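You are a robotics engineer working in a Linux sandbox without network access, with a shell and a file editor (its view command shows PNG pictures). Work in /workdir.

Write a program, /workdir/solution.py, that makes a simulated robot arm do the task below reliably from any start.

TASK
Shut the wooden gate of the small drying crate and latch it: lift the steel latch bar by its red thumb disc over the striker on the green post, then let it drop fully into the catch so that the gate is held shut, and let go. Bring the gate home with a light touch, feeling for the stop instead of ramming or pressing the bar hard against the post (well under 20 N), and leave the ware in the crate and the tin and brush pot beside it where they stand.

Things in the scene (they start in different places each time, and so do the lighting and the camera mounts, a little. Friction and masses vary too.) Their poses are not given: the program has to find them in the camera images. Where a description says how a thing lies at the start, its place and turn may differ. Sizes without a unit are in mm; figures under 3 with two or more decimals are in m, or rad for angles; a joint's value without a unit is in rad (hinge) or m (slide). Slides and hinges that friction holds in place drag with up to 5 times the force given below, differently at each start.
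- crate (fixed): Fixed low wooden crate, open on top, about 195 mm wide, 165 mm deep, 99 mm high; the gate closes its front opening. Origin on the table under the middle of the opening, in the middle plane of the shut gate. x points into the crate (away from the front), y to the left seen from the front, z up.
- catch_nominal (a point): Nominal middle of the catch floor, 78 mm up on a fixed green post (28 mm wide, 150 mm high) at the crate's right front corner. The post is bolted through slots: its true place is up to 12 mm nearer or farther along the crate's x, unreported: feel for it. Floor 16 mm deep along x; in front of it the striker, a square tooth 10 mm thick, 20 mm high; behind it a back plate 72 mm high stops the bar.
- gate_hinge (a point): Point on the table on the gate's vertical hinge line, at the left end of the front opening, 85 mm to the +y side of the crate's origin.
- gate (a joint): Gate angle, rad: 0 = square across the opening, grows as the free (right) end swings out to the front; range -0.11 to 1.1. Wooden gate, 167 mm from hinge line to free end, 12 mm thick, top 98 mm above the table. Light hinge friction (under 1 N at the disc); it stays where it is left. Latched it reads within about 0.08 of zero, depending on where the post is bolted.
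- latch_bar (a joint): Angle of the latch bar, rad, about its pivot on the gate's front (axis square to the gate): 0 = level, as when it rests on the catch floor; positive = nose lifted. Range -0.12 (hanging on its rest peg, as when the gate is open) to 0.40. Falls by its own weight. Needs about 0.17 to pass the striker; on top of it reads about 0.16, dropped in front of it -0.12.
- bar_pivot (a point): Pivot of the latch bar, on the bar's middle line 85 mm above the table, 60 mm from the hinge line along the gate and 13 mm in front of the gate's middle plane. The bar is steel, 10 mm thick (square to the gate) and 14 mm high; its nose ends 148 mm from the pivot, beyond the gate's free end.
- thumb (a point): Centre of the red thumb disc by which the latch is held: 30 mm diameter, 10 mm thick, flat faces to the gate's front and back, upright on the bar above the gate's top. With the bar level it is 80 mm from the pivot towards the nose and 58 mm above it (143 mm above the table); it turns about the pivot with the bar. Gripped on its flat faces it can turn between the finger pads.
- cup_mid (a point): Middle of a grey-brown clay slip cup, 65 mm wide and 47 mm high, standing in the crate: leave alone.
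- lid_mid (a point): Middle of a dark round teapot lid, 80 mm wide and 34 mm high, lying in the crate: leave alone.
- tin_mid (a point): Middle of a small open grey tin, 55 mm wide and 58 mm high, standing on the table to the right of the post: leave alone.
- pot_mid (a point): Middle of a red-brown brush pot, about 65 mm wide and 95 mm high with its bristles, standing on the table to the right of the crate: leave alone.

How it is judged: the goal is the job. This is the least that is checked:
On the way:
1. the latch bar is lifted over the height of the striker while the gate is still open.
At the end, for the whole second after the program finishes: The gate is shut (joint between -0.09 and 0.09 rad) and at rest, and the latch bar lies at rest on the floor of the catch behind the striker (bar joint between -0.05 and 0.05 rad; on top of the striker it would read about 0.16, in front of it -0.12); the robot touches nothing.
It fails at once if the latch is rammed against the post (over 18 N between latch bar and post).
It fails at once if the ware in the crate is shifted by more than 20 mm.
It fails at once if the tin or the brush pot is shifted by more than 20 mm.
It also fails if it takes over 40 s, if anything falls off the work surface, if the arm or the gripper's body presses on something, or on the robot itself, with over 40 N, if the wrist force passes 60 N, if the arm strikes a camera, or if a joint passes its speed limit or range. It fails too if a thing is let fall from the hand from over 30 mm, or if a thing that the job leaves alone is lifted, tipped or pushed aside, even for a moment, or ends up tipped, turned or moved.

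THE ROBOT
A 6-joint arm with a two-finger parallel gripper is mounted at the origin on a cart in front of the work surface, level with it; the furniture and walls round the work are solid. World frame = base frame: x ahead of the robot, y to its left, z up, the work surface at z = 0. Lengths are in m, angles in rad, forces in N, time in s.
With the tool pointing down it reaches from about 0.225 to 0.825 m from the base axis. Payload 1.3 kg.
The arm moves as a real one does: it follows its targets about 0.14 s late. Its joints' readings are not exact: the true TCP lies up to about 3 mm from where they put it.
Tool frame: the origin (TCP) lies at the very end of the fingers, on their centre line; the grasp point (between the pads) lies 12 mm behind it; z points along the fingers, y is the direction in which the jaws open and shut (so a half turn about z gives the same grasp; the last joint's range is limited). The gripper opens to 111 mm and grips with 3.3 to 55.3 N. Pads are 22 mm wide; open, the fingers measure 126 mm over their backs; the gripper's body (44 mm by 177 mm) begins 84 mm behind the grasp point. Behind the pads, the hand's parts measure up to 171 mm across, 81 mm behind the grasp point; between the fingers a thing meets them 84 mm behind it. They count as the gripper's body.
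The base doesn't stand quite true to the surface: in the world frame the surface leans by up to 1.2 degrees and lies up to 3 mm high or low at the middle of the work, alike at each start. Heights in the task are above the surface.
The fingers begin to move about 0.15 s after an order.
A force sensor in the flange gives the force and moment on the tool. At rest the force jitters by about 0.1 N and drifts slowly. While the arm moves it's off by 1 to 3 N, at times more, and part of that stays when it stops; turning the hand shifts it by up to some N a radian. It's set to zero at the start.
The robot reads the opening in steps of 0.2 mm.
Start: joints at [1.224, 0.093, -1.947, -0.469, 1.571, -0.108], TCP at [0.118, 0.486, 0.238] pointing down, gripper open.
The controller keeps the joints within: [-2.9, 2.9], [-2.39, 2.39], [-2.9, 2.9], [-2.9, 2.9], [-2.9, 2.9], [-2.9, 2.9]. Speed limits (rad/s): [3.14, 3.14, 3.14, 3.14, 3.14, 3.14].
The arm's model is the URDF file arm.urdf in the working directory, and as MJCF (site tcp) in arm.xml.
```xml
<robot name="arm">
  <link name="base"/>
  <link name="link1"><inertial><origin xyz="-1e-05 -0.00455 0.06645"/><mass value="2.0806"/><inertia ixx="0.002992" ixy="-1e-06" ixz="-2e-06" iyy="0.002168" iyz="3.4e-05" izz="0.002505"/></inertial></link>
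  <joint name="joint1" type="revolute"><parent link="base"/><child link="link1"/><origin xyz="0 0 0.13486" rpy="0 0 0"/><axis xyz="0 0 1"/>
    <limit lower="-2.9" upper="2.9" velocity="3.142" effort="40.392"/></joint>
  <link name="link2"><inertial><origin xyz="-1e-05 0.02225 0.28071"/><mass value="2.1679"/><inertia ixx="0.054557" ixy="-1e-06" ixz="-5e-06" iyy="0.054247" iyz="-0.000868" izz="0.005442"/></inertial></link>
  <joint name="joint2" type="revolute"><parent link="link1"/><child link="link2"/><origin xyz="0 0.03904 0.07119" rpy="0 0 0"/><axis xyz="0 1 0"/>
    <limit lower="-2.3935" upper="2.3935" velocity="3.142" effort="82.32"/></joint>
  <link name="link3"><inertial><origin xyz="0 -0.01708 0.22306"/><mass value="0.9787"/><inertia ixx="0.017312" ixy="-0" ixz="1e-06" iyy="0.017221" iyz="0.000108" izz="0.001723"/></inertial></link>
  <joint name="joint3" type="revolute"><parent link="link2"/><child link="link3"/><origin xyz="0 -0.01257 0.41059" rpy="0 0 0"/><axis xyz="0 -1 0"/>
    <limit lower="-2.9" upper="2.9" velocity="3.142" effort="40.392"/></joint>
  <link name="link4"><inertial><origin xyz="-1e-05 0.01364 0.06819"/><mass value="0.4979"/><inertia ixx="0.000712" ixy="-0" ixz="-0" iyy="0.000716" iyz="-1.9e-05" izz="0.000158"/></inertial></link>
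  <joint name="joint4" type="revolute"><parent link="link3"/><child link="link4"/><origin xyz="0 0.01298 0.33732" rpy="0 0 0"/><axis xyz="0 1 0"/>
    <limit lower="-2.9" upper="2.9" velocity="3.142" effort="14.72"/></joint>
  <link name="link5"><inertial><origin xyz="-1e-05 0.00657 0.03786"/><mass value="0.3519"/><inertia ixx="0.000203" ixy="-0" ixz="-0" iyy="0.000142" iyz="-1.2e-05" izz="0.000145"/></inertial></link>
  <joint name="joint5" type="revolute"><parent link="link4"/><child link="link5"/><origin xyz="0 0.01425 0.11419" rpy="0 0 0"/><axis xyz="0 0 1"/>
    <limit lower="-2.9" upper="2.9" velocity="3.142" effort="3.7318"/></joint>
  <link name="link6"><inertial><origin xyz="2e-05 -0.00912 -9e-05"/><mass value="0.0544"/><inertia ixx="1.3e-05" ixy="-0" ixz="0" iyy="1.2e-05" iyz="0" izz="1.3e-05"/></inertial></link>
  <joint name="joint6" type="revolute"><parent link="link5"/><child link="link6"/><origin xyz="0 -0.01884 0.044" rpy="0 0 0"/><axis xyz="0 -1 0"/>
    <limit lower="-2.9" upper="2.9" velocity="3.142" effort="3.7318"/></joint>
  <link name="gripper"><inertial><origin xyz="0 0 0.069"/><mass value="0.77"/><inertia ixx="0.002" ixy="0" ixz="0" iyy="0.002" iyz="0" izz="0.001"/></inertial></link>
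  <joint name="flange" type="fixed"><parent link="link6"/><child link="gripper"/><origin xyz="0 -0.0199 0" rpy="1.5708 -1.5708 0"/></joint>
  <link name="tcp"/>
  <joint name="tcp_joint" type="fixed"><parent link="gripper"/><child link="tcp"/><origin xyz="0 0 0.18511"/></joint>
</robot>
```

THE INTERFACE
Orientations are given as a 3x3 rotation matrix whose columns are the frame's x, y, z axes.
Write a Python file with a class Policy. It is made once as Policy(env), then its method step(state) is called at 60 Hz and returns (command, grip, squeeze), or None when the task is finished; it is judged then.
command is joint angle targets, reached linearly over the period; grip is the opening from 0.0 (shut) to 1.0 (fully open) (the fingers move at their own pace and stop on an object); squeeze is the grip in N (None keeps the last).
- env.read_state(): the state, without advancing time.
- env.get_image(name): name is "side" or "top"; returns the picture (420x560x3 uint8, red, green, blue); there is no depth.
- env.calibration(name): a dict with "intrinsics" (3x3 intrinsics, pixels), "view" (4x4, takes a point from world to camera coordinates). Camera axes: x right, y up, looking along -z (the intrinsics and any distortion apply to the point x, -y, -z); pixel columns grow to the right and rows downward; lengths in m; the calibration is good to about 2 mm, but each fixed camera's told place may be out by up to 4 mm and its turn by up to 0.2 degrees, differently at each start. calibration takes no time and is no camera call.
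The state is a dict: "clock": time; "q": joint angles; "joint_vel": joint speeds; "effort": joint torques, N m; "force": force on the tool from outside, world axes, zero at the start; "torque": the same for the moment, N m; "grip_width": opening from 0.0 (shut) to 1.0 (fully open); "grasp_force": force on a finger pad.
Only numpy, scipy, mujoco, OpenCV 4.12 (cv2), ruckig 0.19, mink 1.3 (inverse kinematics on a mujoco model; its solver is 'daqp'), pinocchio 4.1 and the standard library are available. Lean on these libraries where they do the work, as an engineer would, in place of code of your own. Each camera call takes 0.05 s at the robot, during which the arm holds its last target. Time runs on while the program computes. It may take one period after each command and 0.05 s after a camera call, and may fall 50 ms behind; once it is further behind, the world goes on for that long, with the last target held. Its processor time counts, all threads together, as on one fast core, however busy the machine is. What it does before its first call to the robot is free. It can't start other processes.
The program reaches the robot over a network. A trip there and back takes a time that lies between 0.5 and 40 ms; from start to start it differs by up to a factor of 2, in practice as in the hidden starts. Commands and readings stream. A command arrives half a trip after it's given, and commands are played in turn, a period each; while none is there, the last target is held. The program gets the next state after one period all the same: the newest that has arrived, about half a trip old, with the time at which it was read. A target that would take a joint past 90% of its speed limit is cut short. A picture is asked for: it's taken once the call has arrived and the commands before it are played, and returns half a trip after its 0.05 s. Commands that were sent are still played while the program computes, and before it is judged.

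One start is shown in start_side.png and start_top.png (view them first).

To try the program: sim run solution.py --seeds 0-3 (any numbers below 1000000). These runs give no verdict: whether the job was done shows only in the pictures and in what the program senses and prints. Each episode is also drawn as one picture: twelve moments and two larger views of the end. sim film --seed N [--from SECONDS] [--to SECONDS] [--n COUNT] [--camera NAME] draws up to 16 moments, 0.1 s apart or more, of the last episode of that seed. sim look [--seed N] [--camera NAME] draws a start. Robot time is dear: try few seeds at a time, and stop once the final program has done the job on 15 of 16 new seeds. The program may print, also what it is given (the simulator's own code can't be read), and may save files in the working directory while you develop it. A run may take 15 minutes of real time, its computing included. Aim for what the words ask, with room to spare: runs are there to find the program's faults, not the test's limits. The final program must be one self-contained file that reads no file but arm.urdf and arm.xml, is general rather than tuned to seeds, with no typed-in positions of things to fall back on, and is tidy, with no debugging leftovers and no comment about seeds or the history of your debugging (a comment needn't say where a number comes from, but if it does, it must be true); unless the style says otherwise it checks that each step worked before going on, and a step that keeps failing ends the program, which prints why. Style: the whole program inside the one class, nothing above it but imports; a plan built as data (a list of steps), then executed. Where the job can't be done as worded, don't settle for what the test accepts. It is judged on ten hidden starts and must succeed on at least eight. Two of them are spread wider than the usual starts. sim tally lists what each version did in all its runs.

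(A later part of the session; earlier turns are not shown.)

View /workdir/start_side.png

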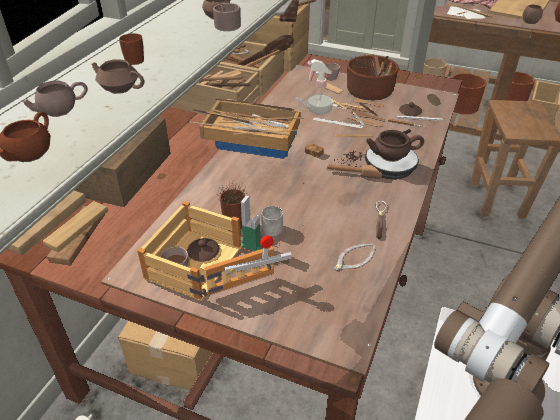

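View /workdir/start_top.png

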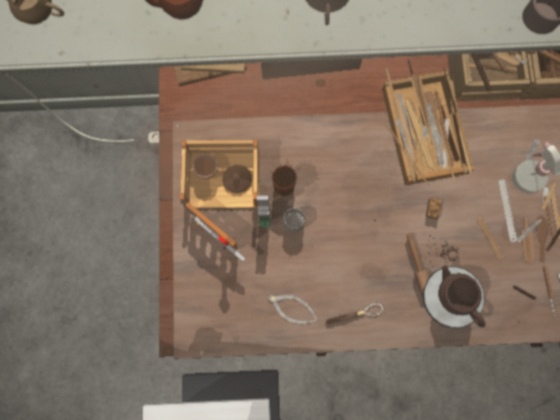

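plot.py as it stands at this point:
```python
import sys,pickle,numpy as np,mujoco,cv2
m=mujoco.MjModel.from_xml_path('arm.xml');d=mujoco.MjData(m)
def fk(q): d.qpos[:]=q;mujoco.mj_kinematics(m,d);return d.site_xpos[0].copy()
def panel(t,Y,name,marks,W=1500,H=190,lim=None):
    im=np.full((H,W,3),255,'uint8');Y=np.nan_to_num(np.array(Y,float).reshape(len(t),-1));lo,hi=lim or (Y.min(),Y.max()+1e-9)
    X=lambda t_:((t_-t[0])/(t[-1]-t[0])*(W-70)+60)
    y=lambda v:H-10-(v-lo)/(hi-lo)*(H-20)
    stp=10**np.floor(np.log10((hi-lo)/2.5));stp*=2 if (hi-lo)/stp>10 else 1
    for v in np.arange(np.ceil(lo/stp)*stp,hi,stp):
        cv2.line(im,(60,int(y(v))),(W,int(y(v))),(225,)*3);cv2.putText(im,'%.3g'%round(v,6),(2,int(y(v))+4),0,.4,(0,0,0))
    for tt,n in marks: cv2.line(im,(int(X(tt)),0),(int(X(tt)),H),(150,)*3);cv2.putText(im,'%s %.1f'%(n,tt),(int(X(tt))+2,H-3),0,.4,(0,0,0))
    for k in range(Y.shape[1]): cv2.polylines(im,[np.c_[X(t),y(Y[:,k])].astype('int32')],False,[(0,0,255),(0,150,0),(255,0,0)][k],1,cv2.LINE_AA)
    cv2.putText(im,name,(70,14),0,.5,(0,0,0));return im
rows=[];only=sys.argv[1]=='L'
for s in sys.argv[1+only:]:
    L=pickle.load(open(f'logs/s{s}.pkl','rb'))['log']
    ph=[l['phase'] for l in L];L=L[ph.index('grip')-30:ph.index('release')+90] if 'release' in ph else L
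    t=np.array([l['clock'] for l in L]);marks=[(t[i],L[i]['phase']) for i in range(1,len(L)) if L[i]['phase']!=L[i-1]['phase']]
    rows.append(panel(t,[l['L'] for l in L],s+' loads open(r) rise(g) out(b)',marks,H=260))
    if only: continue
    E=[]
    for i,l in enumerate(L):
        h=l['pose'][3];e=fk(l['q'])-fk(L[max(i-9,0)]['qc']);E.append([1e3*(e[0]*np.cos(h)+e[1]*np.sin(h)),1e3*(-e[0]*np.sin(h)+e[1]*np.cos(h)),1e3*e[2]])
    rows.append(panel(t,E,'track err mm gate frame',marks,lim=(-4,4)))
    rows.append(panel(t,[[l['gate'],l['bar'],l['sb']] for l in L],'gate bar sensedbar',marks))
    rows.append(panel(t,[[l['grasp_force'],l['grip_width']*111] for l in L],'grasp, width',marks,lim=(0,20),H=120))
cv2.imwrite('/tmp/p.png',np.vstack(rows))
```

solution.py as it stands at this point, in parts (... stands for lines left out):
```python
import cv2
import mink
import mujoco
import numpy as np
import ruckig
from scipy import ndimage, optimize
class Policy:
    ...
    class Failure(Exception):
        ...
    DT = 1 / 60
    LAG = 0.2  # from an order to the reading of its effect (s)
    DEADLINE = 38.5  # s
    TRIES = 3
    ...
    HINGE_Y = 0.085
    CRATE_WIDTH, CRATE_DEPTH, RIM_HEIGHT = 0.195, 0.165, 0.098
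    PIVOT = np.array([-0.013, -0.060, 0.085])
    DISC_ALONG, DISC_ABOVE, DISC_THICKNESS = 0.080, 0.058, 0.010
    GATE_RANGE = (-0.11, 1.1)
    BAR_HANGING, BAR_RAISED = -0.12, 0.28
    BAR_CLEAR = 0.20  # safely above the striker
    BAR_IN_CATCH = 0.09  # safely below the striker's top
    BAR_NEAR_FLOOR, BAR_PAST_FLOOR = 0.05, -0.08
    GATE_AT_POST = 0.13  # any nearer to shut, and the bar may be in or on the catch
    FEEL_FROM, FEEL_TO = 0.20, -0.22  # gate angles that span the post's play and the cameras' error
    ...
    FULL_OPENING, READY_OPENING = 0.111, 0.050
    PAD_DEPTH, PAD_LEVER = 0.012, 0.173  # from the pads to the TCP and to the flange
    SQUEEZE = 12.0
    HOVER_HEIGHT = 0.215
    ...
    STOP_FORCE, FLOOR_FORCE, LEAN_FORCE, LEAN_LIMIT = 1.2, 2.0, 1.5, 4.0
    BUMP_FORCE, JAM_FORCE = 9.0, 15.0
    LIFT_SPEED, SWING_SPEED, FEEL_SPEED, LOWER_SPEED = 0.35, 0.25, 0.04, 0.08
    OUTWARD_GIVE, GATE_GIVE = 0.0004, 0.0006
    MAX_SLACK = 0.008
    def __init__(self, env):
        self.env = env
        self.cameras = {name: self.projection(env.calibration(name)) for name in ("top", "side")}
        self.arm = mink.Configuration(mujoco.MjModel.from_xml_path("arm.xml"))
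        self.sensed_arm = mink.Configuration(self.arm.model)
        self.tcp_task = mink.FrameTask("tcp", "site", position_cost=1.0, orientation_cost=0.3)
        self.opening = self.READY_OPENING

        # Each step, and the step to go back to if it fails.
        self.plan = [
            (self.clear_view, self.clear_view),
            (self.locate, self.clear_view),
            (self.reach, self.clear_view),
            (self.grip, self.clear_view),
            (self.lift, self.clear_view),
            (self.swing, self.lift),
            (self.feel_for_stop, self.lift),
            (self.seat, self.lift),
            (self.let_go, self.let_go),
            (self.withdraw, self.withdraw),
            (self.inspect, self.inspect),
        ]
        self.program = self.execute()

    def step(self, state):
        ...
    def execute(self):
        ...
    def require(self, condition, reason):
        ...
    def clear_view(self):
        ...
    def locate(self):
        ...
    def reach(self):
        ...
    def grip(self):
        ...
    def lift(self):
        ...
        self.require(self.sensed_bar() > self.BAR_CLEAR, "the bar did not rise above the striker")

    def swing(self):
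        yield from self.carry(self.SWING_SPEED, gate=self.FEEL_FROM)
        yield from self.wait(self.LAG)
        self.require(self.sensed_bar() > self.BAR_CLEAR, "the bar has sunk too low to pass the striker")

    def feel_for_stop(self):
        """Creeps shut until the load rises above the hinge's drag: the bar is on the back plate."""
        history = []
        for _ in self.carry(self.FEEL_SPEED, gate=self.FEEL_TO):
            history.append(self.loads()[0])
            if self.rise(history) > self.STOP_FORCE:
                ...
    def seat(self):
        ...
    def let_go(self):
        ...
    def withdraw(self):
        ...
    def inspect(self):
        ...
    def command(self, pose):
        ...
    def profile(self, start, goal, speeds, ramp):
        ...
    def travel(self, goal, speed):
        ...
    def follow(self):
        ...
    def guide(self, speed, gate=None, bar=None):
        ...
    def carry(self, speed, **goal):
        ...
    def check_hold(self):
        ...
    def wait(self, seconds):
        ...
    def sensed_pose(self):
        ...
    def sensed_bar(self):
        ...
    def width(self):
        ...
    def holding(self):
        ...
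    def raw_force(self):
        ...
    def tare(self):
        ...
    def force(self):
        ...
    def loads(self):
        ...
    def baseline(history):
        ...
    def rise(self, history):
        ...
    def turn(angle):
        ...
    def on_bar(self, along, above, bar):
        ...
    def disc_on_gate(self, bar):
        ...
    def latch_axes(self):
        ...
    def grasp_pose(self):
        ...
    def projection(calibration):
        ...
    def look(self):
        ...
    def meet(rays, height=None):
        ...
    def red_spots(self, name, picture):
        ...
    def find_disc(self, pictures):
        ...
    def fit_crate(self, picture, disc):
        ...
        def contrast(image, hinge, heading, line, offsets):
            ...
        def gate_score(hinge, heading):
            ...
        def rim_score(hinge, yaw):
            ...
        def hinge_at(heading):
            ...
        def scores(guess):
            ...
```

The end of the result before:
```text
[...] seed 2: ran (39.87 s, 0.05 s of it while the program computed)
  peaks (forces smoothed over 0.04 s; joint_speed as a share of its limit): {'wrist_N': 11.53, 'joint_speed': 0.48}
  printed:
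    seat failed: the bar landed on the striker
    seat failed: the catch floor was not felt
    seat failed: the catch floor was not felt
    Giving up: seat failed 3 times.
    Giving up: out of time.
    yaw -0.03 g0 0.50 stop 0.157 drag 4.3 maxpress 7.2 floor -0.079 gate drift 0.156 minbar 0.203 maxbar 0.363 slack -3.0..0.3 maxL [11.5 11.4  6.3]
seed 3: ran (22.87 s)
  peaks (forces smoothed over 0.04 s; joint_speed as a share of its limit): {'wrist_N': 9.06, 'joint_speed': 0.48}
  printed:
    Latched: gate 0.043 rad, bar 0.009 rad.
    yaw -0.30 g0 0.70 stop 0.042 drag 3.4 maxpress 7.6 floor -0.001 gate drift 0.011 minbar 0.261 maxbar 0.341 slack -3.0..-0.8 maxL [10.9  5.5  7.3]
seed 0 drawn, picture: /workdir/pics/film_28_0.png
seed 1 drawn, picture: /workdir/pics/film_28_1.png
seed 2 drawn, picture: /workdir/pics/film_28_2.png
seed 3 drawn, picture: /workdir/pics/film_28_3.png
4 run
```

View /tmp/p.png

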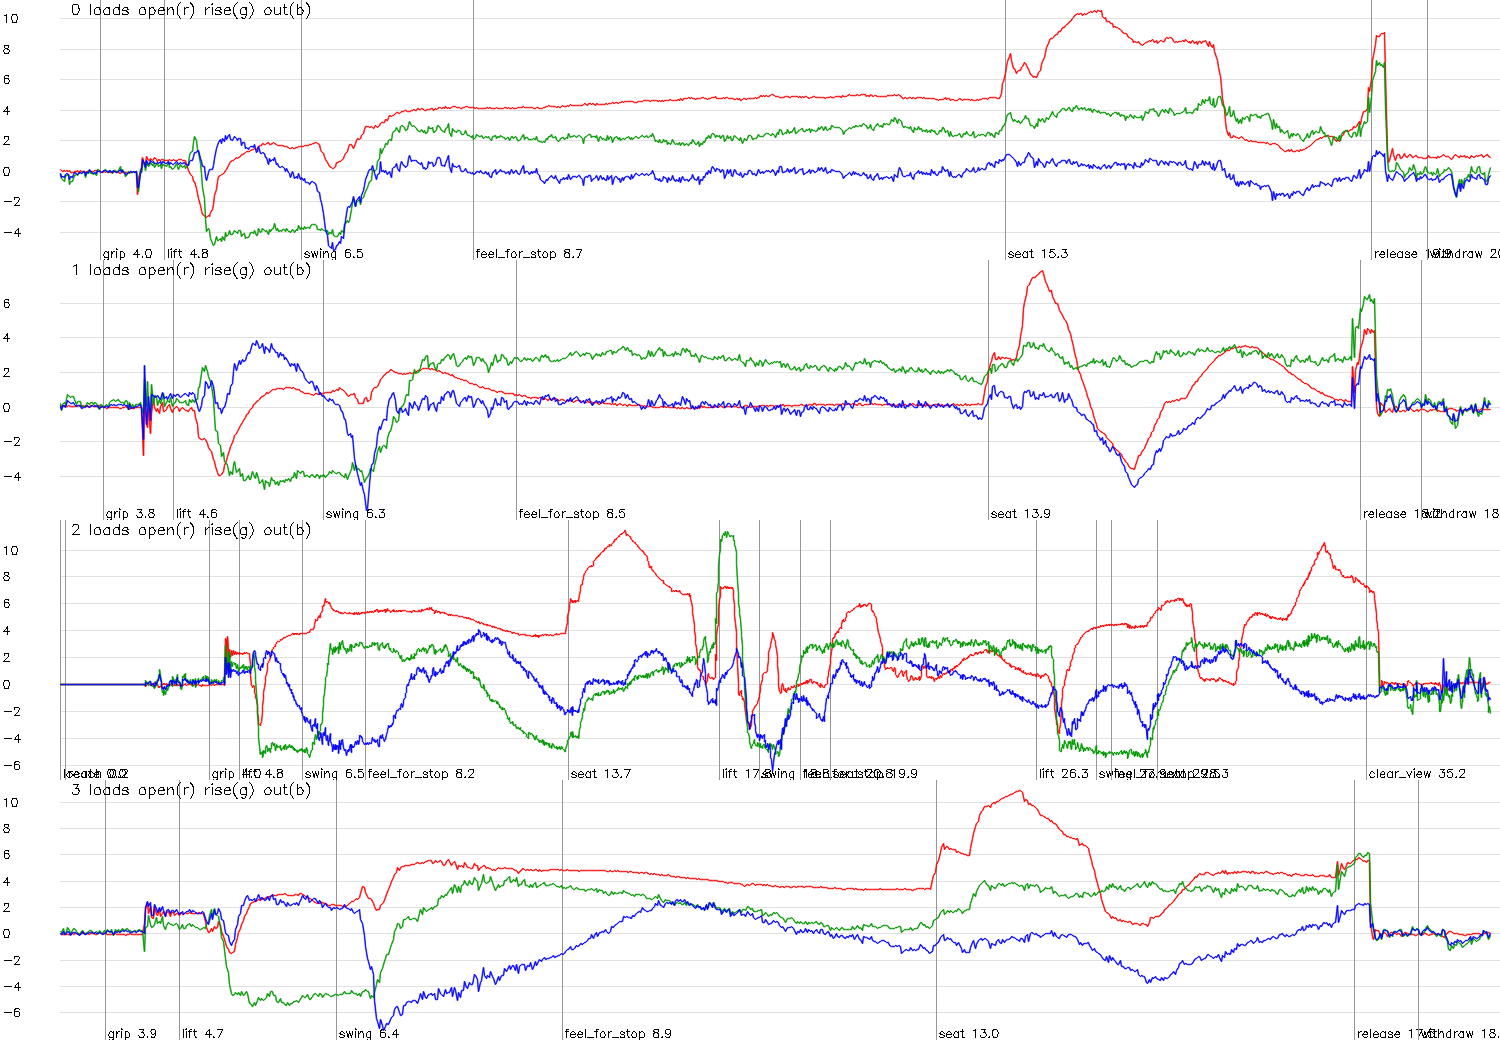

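```bash
cd /workdir; cat > idf2.py <<'E'
import sys
exec(open('plot.py').read().split('rows=[]')[0])
from scipy.signal import lfilter
np.set_printoptions(precision=3,suppress=True,linewidth=170)
rows=[]
def load(s):
    L=pickle.load(open(f'logs/s{s}.pkl','rb'))['log']
    ph=[l['phase'] for l in L];L=L[ph.index('grip'):ph.index('seat')+290]
    t=np.array([l['clock'] for l in L]);q=np.array([l['q'] for l in L]);qc=np.array([l['qc'] for l in L]);ef=np.array([l['effort'] for l in L]);v=np.array([l['joint_vel'] for l in L])
    G=[]
    for l in L: d.qpos[:]=l['q'];mujoco.mj_forward(m,d);G.append(d.qfrc_bias.copy())
    return L,t,q,qc,ef-np.array(G),v
D=[load(s) for s in '0123']
def ref(t,qc,dl,tau):
    r=np.interp(t-dl,t,qc);a=np.exp(-1/60/tau);return lfilter([1-a],[1,-a],r-r[0])+r[0]
kps=[];par=[]
for j in range(4):
    best=None
    for dl in np.arange(0.02,.17,.01):
      for tau in (.001,.02,.04,.06,.08,.1,.12):
        A=[];B=[]
        for L,t,q,qc,u,v in D:
            k=np.array([l['phase']=='seat' and l['L'][0]>6.5 for l in L]);k[np.argmax([l['phase']=='seat' for l in L])-10:][:20]=True
            e=ref(t,qc[:,j],dl,tau)-q[:,j];k=k[4:]&k[:-4]
            A.append((e[4:]-e[:-4])[k]);B.append((u[4:,j]-u[:-4,j])[k])
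        A=np.concatenate(A);B=np.concatenate(B);kp=A@B/(A@A);r=np.std(B-kp*A)/np.std(B)
        if best is None or r<best[0]: best=(r,kp,dl,tau)
    print(j+1,np.array(best));par.append(best)
for L,t,q,qc,u,v in D:
    marks=[(t[i],L[i]['phase']) for i in range(1,len(L)) if L[i]['phase']!=L[i-1]['phase']]
    E=np.array([ref(t,qc[:,j],*par[2][2:])-q[:,j] for j in range(4)]).T;I=u[:,:4]-E*[p[1] for p in par]
    rows.append(panel(t,I[:,1:],'I 2 3 4',marks,H=150,lim=(-10,10)))
    rows.append(panel(t,E[:,1:]*1e3,'e 2 3 4',marks,H=130,lim=(-15,15)))
    rows.append(panel(t,[[np.linalg.norm(l['force']-L[0]['force']),np.linalg.norm(l['L']),l['L'][0]] for l in L],'|F| |L| press',marks,H=130))
cv2.imwrite('/tmp/p.png',np.vstack(rows))
E
python idf2.py
```

View /tmp/p.png

```text
1 [  0.859 369.291   0.09    0.001]
2 [   0.314 1199.219    0.07     0.08 ]
3 [  0.514 554.774   0.07    0.08 ]
4 [  0.428 292.229   0.09    0.04 ]
```

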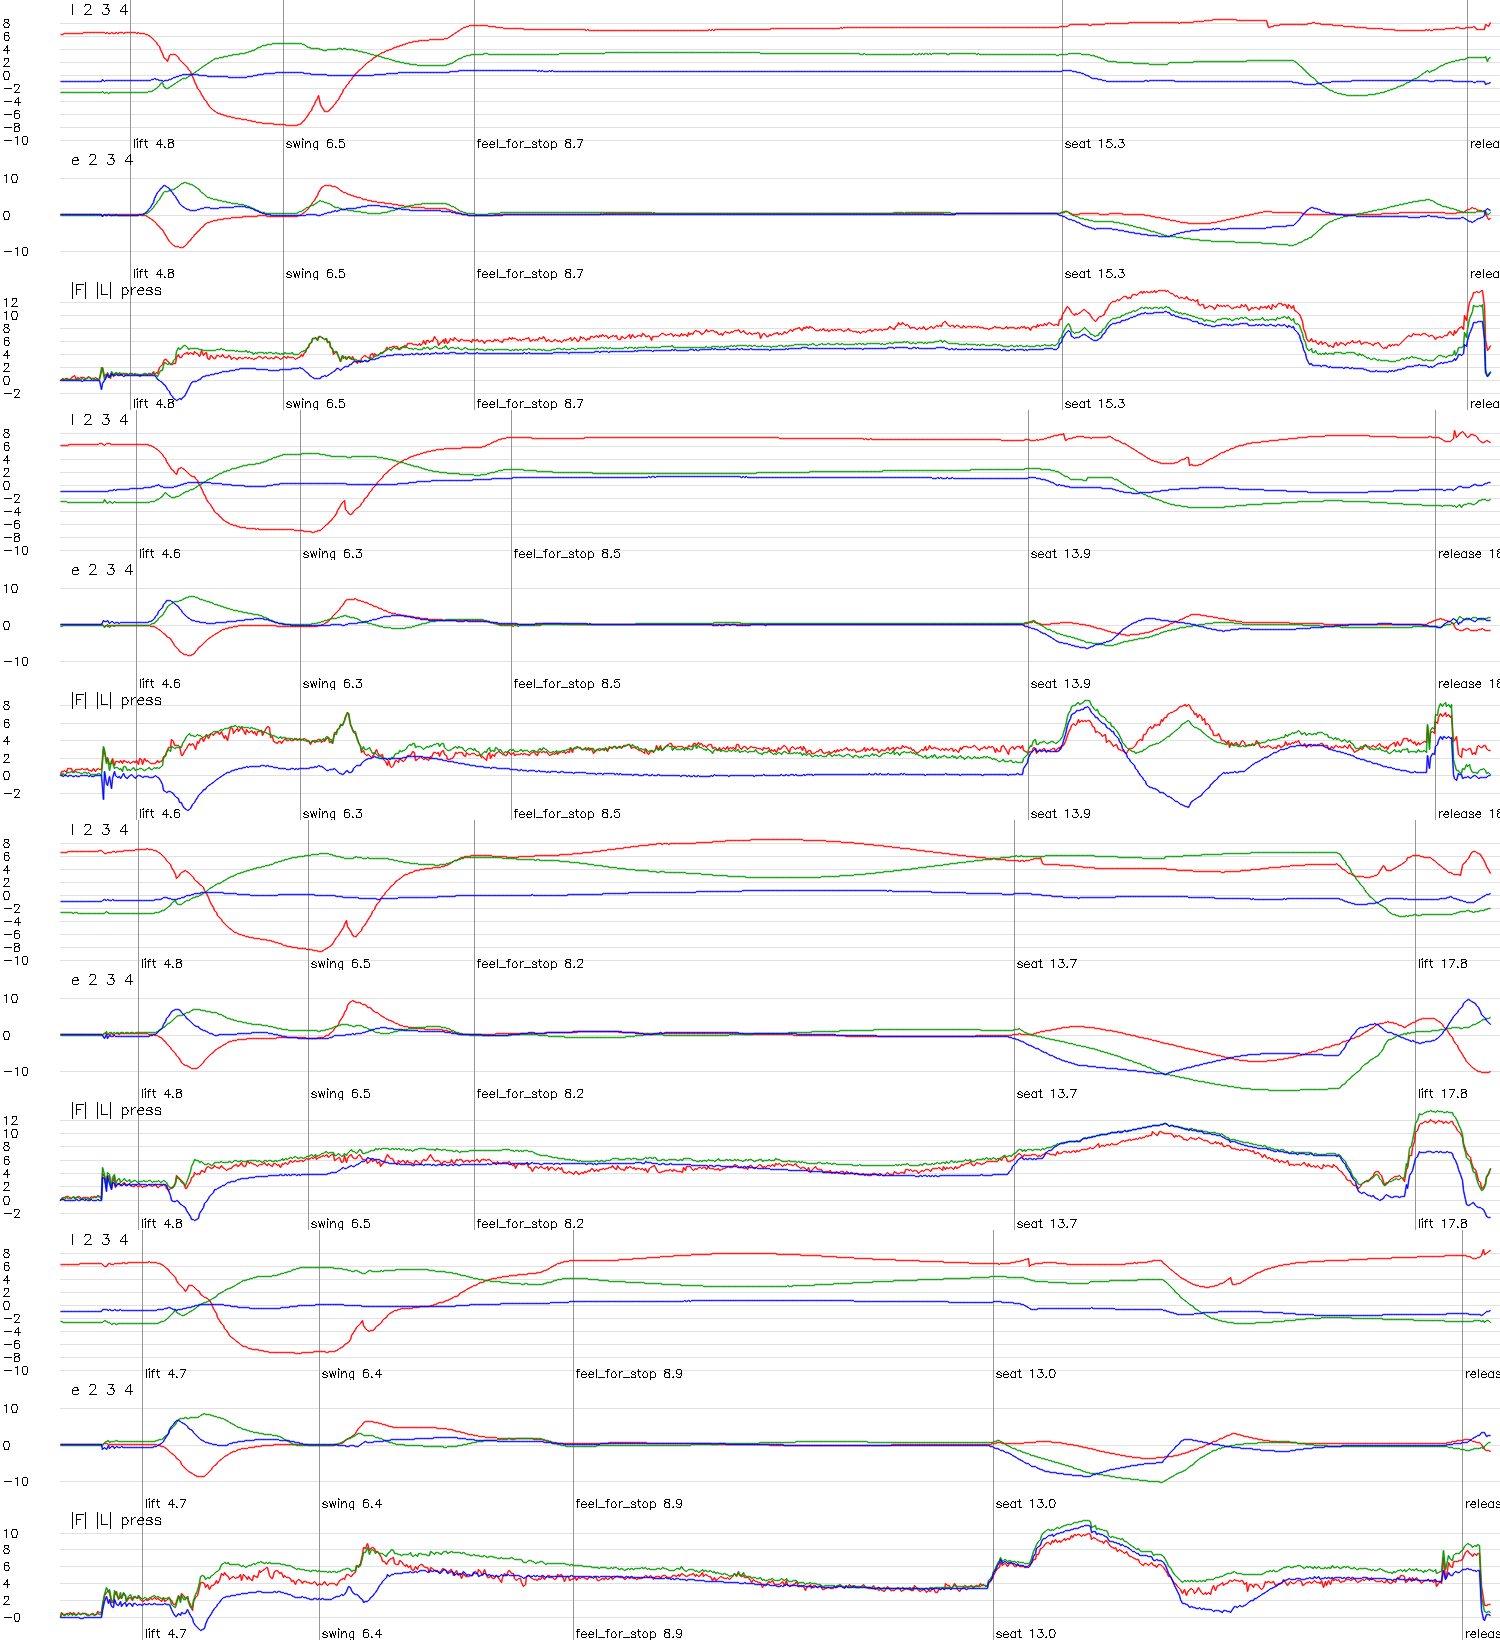

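```bash
cd /workdir; cat > mock.py <<'E'
import os
os.environ['OMP_NUM_THREADS']=os.environ['OPENBLAS_NUM_THREADS']='1'
import numpy as np,mujoco,sys,importlib,io,contextlib,pickle
from multiprocessing import Pool
def run(a):
    mod,seed,over=a
    P=importlib.import_module(mod).Policy
    r=np.random.default_rng(seed);U=r.uniform
    H=np.array([U(.49,.69),U(-.2,.03),U(-.002,.002)]);yaw=U(-.65,.25);g0=U(.35,.9);off=U(-.012,.012);hf=U(.02,.45);mu=U(.6,1.2)
    x=open('arm.xml').read()
    x=x.replace('<worldbody>',f'''<option timestep="0.00166666667" integrator="implicitfast" cone="elliptic" impratio="10" noslip_iterations="3"/>
    <default><geom contype="0" conaffinity="0" solref=".005 1"/><joint solreflimit=".005 1"/></default><worldbody>''')
    x=x.replace('<site name="tcp" pos="0 0 0.18511"/>',f'''<site name="tcp" pos="0 0 0.18511"/><site name="ft"/>'''+''.join(f'''<body name="f{k}" pos="0 {s*.004} .173"><joint name="f{k}" type="slide" axis="0 {s} 0" range="0 .0555" armature=".3" damping="40"/><geom name="pad{k}" type="box" size=".011 .004 .012" mass=".02" contype="1" conaffinity="1" friction="{mu}"/></body>''' for k,s in((0,1),(1,-1))))
    x=x.replace('</worldbody>',f'''<body pos="{H[0]} {H[1]} {H[2]}" euler="{U(-.015,.015)} {U(-.015,.015)} {yaw}">
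    <geom name="floor" type="box" pos="{-.013+off} -.199 .039" size=".018 .014 .039" contype="2" conaffinity="2" friction=".4"/>
    <geom name="striker" type="box" pos="{-.026+off} -.199 .088" size=".005 .014 .010" contype="2" conaffinity="2" friction=".4"/>
    <geom name="plate" type="box" pos="{off} -.199 .114" size=".005 .014 .036" contype="2" conaffinity="2" friction=".4"/>
    <body><joint name="gate" axis="0 0 -1" range="-.11 1.1" frictionloss="{hf}" damping=".01" armature=".001"/><geom type="box" pos="0 -.085 .05" size=".006 .08 .045" mass=".1"/>
    <body pos="-.013 -.06 .085"><joint name="bar" axis="-1 0 0" range="-.12 .4" damping=".002" armature=".0002"/><geom name="bar" type="box" pos="0 -.067 0" size=".005 .081 .007" mass=".12" contype="2" conaffinity="2" friction=".4"/>
    <geom type="cylinder" pos="0 -.08 .058" euler="0 1.5708 0" size=".015 .005" mass=".01" contype="1" conaffinity="1" friction=".3"/></body></body></body></worldbody>
    <equality><joint joint1="f0" joint2="f1" solref=".004 1"/></equality><sensor><force site="ft"/><torque site="ft"/></sensor>''')
    m=mujoco.MjModel.from_xml_string(x);d=mujoco.MjData(m);m.opt.enableflags|=getattr(mujoco.mjtEnableBit,'mjENBL_MULTICCD',0)
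    m.dof_frictionloss[:6]=np.array([1.6,6.6,3.1,1.1,.08,.14])*U(.9,1.1,6)
    kp=np.array([520,1200,580,280,70,70.])*U(.93,1.07,6);m.dof_damping[:6]=kp*.025
    q0=np.array([1.224,.093,-1.947,-.469,1.571,-.108]);d.qpos[:]=[*q0,.05,.05,g0,-.12];mujoco.mj_forward(m,d)
    err=np.r_[r.normal(0,.0035,2),r.normal(0,.0015)];frz=U(5.5,7.5);nd=int(r.integers(4,7))
    class Env:
        def calibration(s,n): return dict(intrinsics=np.eye(3),view=np.eye(4))
    class Q(P):
        def locate(s):
            s.hinge=H+err;s.yaw=yaw+r.normal(0,.008);s.gate=d.qpos[8]+r.normal(0,.008);s.bar,s.slack=s.BAR_HANGING,0.
            s.require(s.gate>.13,'at post');yield
        def inspect(s): yield
    for k,v in over.items(): setattr(Q,k,v)
    p=Q(Env());ref=q0.copy();I=np.zeros(6);cm=[(q0,1.)]*nd;F=np.zeros(3);T=F.copy();u=np.zeros(6);peak=0;log=[];f6=np.zeros(6);ph=[0.]*24;out=io.StringIO();gap=0;sp=0
    gid=lambda n:m.geom(n).id
    BAR,PAD=gid('bar'),gid('pad0');gf=0;fg=[1.]*9;mass=m.body_subtreemass[m.body('gripper').id]
    while 1:
        st=dict(clock=d.time,q=d.qpos[:6].copy(),joint_vel=d.qvel[:6].copy(),effort=u.copy(),force=F+r.normal(0,.25,3),torque=T+r.normal(0,.006,3),grip_width=(d.qpos[6]+d.qpos[7])/.111,grasp_force=gf)
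        with contextlib.redirect_stdout(out): o=p.step(st)
        if o is None: break
        y=p.program.gi_yieldfrom;phase=y.__name__ if y else ''
        cm.append((o[0],o[1]));c,go=cm.pop(0)
        for k in range(10):
            dr=(c-ref)/.08;ref=ref+dr/600
            if np.linalg.norm(F)<frz: I+=2.5*kp*(ref-d.qpos[:6])/600
            u=d.qfrc_bias[:6]+kp*(ref-d.qpos[:6])+I+kp*.025*dr
            d.qfrc_applied[:6]=u;d.qfrc_applied[6:8]=np.clip(3000*(go*.0555-d.qpos[6]),-o[2],o[2]);mujoco.mj_step(m,d)
            Fc=np.zeros(3);Tc=np.zeros(3);post=np.zeros(3);gf=0
            for i in range(d.ncon):
                ct=d.contact[i];mujoco.mj_contactForce(m,d,i,f6);w=ct.frame.reshape(3,3).T@f6[:3]
                if BAR in ct.geom: post+=w*(1 if ct.geom[1]==BAR else -1)
                else:
                    w=w*(1 if ct.geom[1] in(PAD,PAD+1) else -1);Fc+=w;rr=ct.pos-d.site_xpos[1];Tc+=[rr[1]*w[2]-rr[2]*w[1],rr[2]*w[0]-rr[0]*w[2],rr[0]*w[1]-rr[1]*w[0]];gf+=f6[0]/2
            F+=.1*(Fc-F);T+=.1*(Tc-T);ph=ph[1:]+[np.linalg.norm(post)];peak=max(peak,sum(ph)/24)
        gp=(-.013+off+.008)-(-(.008*np.cos(d.qpos[8]))-np.sin(d.qpos[8])*(.185 if d.qpos[8]>0 else .205))
        if phase=='seat' and .1<d.qpos[9]<.2: gap=max(gap,gp)
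        sp+=phase=='seat'
        try: L=p.loads()
        except Exception: L=np.zeros(3)
        log.append(dict(st,phase=phase,L=L,post=sum(ph)/24,gap=gp,tb=d.qpos[9],tg=d.qpos[8],qc=p.arm.q,cmd=o[0]))
    ok=abs(d.qpos[8])<.09 and abs(d.qpos[9])<.05
    pickle.dump(log,open(f'/tmp/m{seed}.pkl','wb'))
    tb=[l['tb'] for l in log if l['phase']=='feel_for_stop'] or [0]
    return seed,ok,d.time,peak,gap*1e3,sp/60,min(tb),max(tb),hf,getattr(p,'drag',0),out.getvalue().replace('\n','; ')
if __name__=='__main__':
    mod,n=sys.argv[1],int(sys.argv[2])
    for o in sys.argv[3:] or ['{}']:
        with Pool(4) as pl: R=pl.map(run,[(mod,s,eval(o)) for s in range(n)],1)
        for x in R:
            if n<=12 or not x[1] or x[-1] or x[3]>11 or x[4]>4: print('%d ok=%d t=%.1f post=%.1f gap=%.1f seat=%.1f bar %.2f..%.2f hf=%.2f drag=%.1f %s'%x)
        A=np.array([x[1:8] for x in R],float);print(o,'ok',A[:,0].sum(),'/',n,'retry',sum(bool(x[-1]) for x in R),'t %.1f/%.1f post %.1f/%.1f gap %.1f/%.1f'%(A[:,1].mean(),A[:,1].max(),A[:,2].mean(),A[:,2].max(),A[:,3].mean(),A[:,3].max()),'bar %.2f..%.2f'%(A[:,5].min(),A[:,6].max()))
E
time python mock.py solution 12
cat > plotm.py <<'E'
import sys
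exec(open('plot.py').read().split('rows=[]')[0])
rows=[]
for s in sys.argv[1:]:
    L=pickle.load(open(f'/tmp/m{s}.pkl','rb'));ph=[l['phase'] for l in L];L=L[ph.index('grip'):-200]
    t=np.array([l['clock'] for l in L]);marks=[(t[i],L[i]['phase']) for i in range(1,len(L)) if L[i]['phase']!=L[i-1]['phase']]
    rows.append(panel(t,[l['L'] for l in L],s+' loads',marks,H=190))
    rows.append(panel(t,[[l['post'],min(l['gap']*1e3,10),l['tb']*20] for l in L],'post gap bar*20',marks,H=150))
cv2.imwrite('/tmp/p.png',np.vstack(rows))
E
python plotm.py 0 1 2 3
```

View /tmp/p.png

```text
0 ok=0 t=26.3 post=0.0 gap=0.0 seat=0.0 bar 0.00..0.00 hf=0.28 drag=0.0 lift failed: the disc slipped from the pads; lift failed: the disc slipped from the pads; lift failed: the disc slipped from the pads; Giving up: lift failed 3 times.; 
1 ok=0 t=30.4 post=0.0 gap=0.0 seat=0.0 bar 0.00..0.00 hf=0.38 drag=0.0 lift failed: the bar did not rise above the striker; lift failed: the disc slipped from the pads; lift failed: the disc slipped from the pads; Giving up: lift failed 3 times.; 
2 ok=1 t=38.5 post=5.6 gap=2.1 seat=3.9 bar 0.26..0.26 hf=0.10 drag=0.4 lift failed: the disc slipped from the pads; lift failed: the disc slipped from the pads; Giving up: out of time.; 
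3 ok=1 t=29.9 post=10.8 gap=1.8 seat=4.2 bar 0.25..0.28 hf=0.23 drag=3.4 lift failed: the disc slipped from the pads; 
4 ok=0 t=25.7 post=0.0 gap=0.0 seat=0.0 bar 0.00..0.00 hf=0.36 drag=0.0 lift failed: the disc slipped from the pads; lift failed: the disc slipped from the pads; lift failed: the disc slipped from the pads; Giving up: lift failed 3 times.; 
5 ok=1 t=29.5 post=13.5 gap=0.3 seat=3.9 bar 0.25..0.28 hf=0.20 drag=1.2 lift failed: the disc slipped from the pads; 
6 ok=0 t=25.9 post=0.0 gap=0.0 seat=0.0 bar 0.00..0.00 hf=0.31 drag=0.0 lift failed: the disc slipped from the pads; lift failed: the disc slipped from the pads; lift failed: the disc slipped from the pads; Giving up: lift failed 3 times.; 
7 ok=0 t=25.4 post=0.0 gap=0.0 seat=0.0 bar 0.00..0.00 hf=0.02 drag=0.0 lift failed: the disc slipped from the pads; lift failed: the disc slipped from the pads; lift failed: the disc slipped from the pads; Giving up: lift failed 3 times.; 
8 ok=1 t=23.4 post=18.6 gap=1.1 seat=4.1 bar 0.25..0.26 hf=0.21 drag=-0.3 
9 ok=0 t=24.0 post=16.5 gap=5.8 seat=3.3 bar 0.26..0.29 hf=0.39 drag=1.1 seat failed: the bar landed on the striker; lift failed: the latch is jammed; locate failed: at post; locate failed: at post; locate failed: at post; Giving up: locate failed 3 times.; 
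10 ok=0 t=36.6 post=0.0 gap=36.1 seat=4.7 bar 0.27..0.27 hf=0.32 drag=-0.4 seat failed: the catch floor was not felt; lift failed: the disc slipped from the pads; lift failed: the disc slipped from the pads; lift failed: the disc slipped from the pads; Giving up: lift failed 3 times.; 
11 ok=0 t=26.0 post=0.0 gap=0.0 seat=0.0 bar 0.00..0.00 hf=0.05 drag=0.0 lift failed: the disc slipped from the pads; lift failed: the disc slipped from the pads; lift failed: the disc slipped from the pads; Giving up: lift failed 3 times.; 
{} ok 4.0 / 12 retry 11 t 28.5/38.5 post 5.4/18.6 gap 3.9/36.1 bar 0.00..0.29

real	0m6.888s
user	0m22.987s
sys	0m0.391s
```

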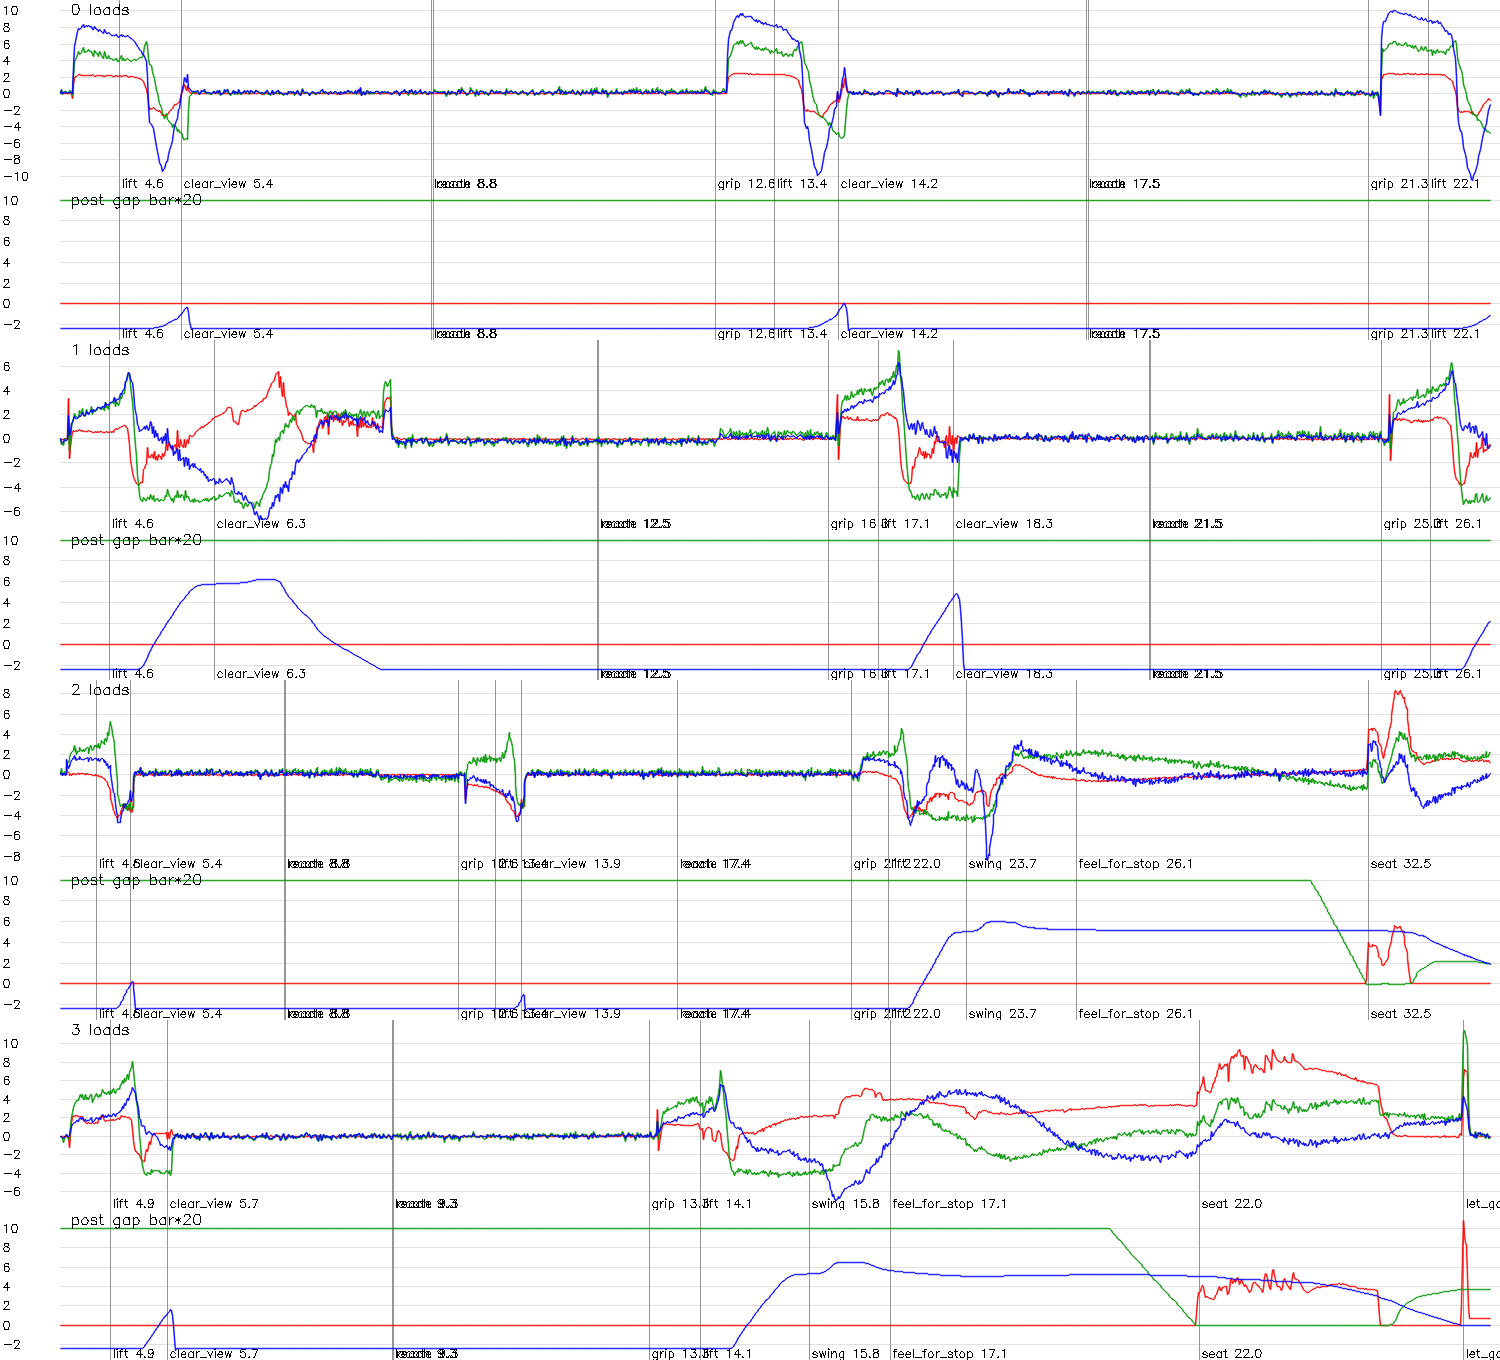

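```bash
cd /workdir; sed -i 's/grasp_force=gf)/grasp_force=gff)/; s/gf=0;fg=/gff=gf=0;fg=/; s/F+=.1\*(Fc-F);/gff+=.05*(gf-gff);F+=.1*(Fc-F);/; s/friction="{mu}"/friction="{mu}" priority="1" solref=".01 1" solimp=".9 .97 .001"/; s/noslip_iterations="3"/noslip_iterations="0"/; s/    kp=np.array(\[520/    m.dof_solref[:]=[.004,1];m.dof_solimp[:,:2]=.999\n    kp=np.array([520/; s/kp\*.025/kp*.02/g' mock.py; python mock.py solution 12; python plotm.py 0 1 2 3
```

View /tmp/p.png

```text
0 ok=1 t=25.5 post=11.0 gap=0.2 seat=5.0 bar 0.27..0.29 hf=0.28 drag=1.5 
1 ok=0 t=37.5 post=0.0 gap=0.0 seat=0.0 bar 0.00..0.00 hf=0.38 drag=0.0 lift failed: the bar did not rise above the striker; lift failed: the bar did not rise above the striker; lift failed: the bar did not rise above the striker; Giving up: lift failed 3 times.; 
2 ok=1 t=23.0 post=5.9 gap=2.0 seat=3.9 bar 0.25..0.26 hf=0.10 drag=0.4 
3 ok=1 t=20.4 post=6.4 gap=0.0 seat=3.7 bar 0.25..0.28 hf=0.23 drag=3.2 
4 ok=1 t=22.2 post=11.0 gap=1.6 seat=4.8 bar 0.26..0.27 hf=0.36 drag=6.1 
5 ok=1 t=21.1 post=8.8 gap=0.6 seat=4.2 bar 0.25..0.28 hf=0.20 drag=1.5 
6 ok=1 t=23.5 post=6.4 gap=1.8 seat=3.9 bar 0.24..0.25 hf=0.31 drag=0.7 
7 ok=1 t=23.6 post=9.9 gap=1.0 seat=4.6 bar 0.26..0.29 hf=0.02 drag=-2.2 
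8 ok=1 t=23.4 post=8.5 gap=0.5 seat=4.1 bar 0.25..0.26 hf=0.21 drag=-0.5 
9 ok=1 t=26.1 post=9.8 gap=3.9 seat=5.3 bar 0.25..0.28 hf=0.39 drag=1.0 
10 ok=1 t=23.0 post=11.9 gap=0.0 seat=4.8 bar 0.27..0.29 hf=0.32 drag=1.9 
11 ok=1 t=22.4 post=6.3 gap=3.3 seat=4.3 bar 0.25..0.27 hf=0.05 drag=3.7 
{} ok 11.0 / 12 retry 1 t 24.3/37.5 post 8.0/11.9 gap 1.3/3.9 bar 0.00..0.29
```

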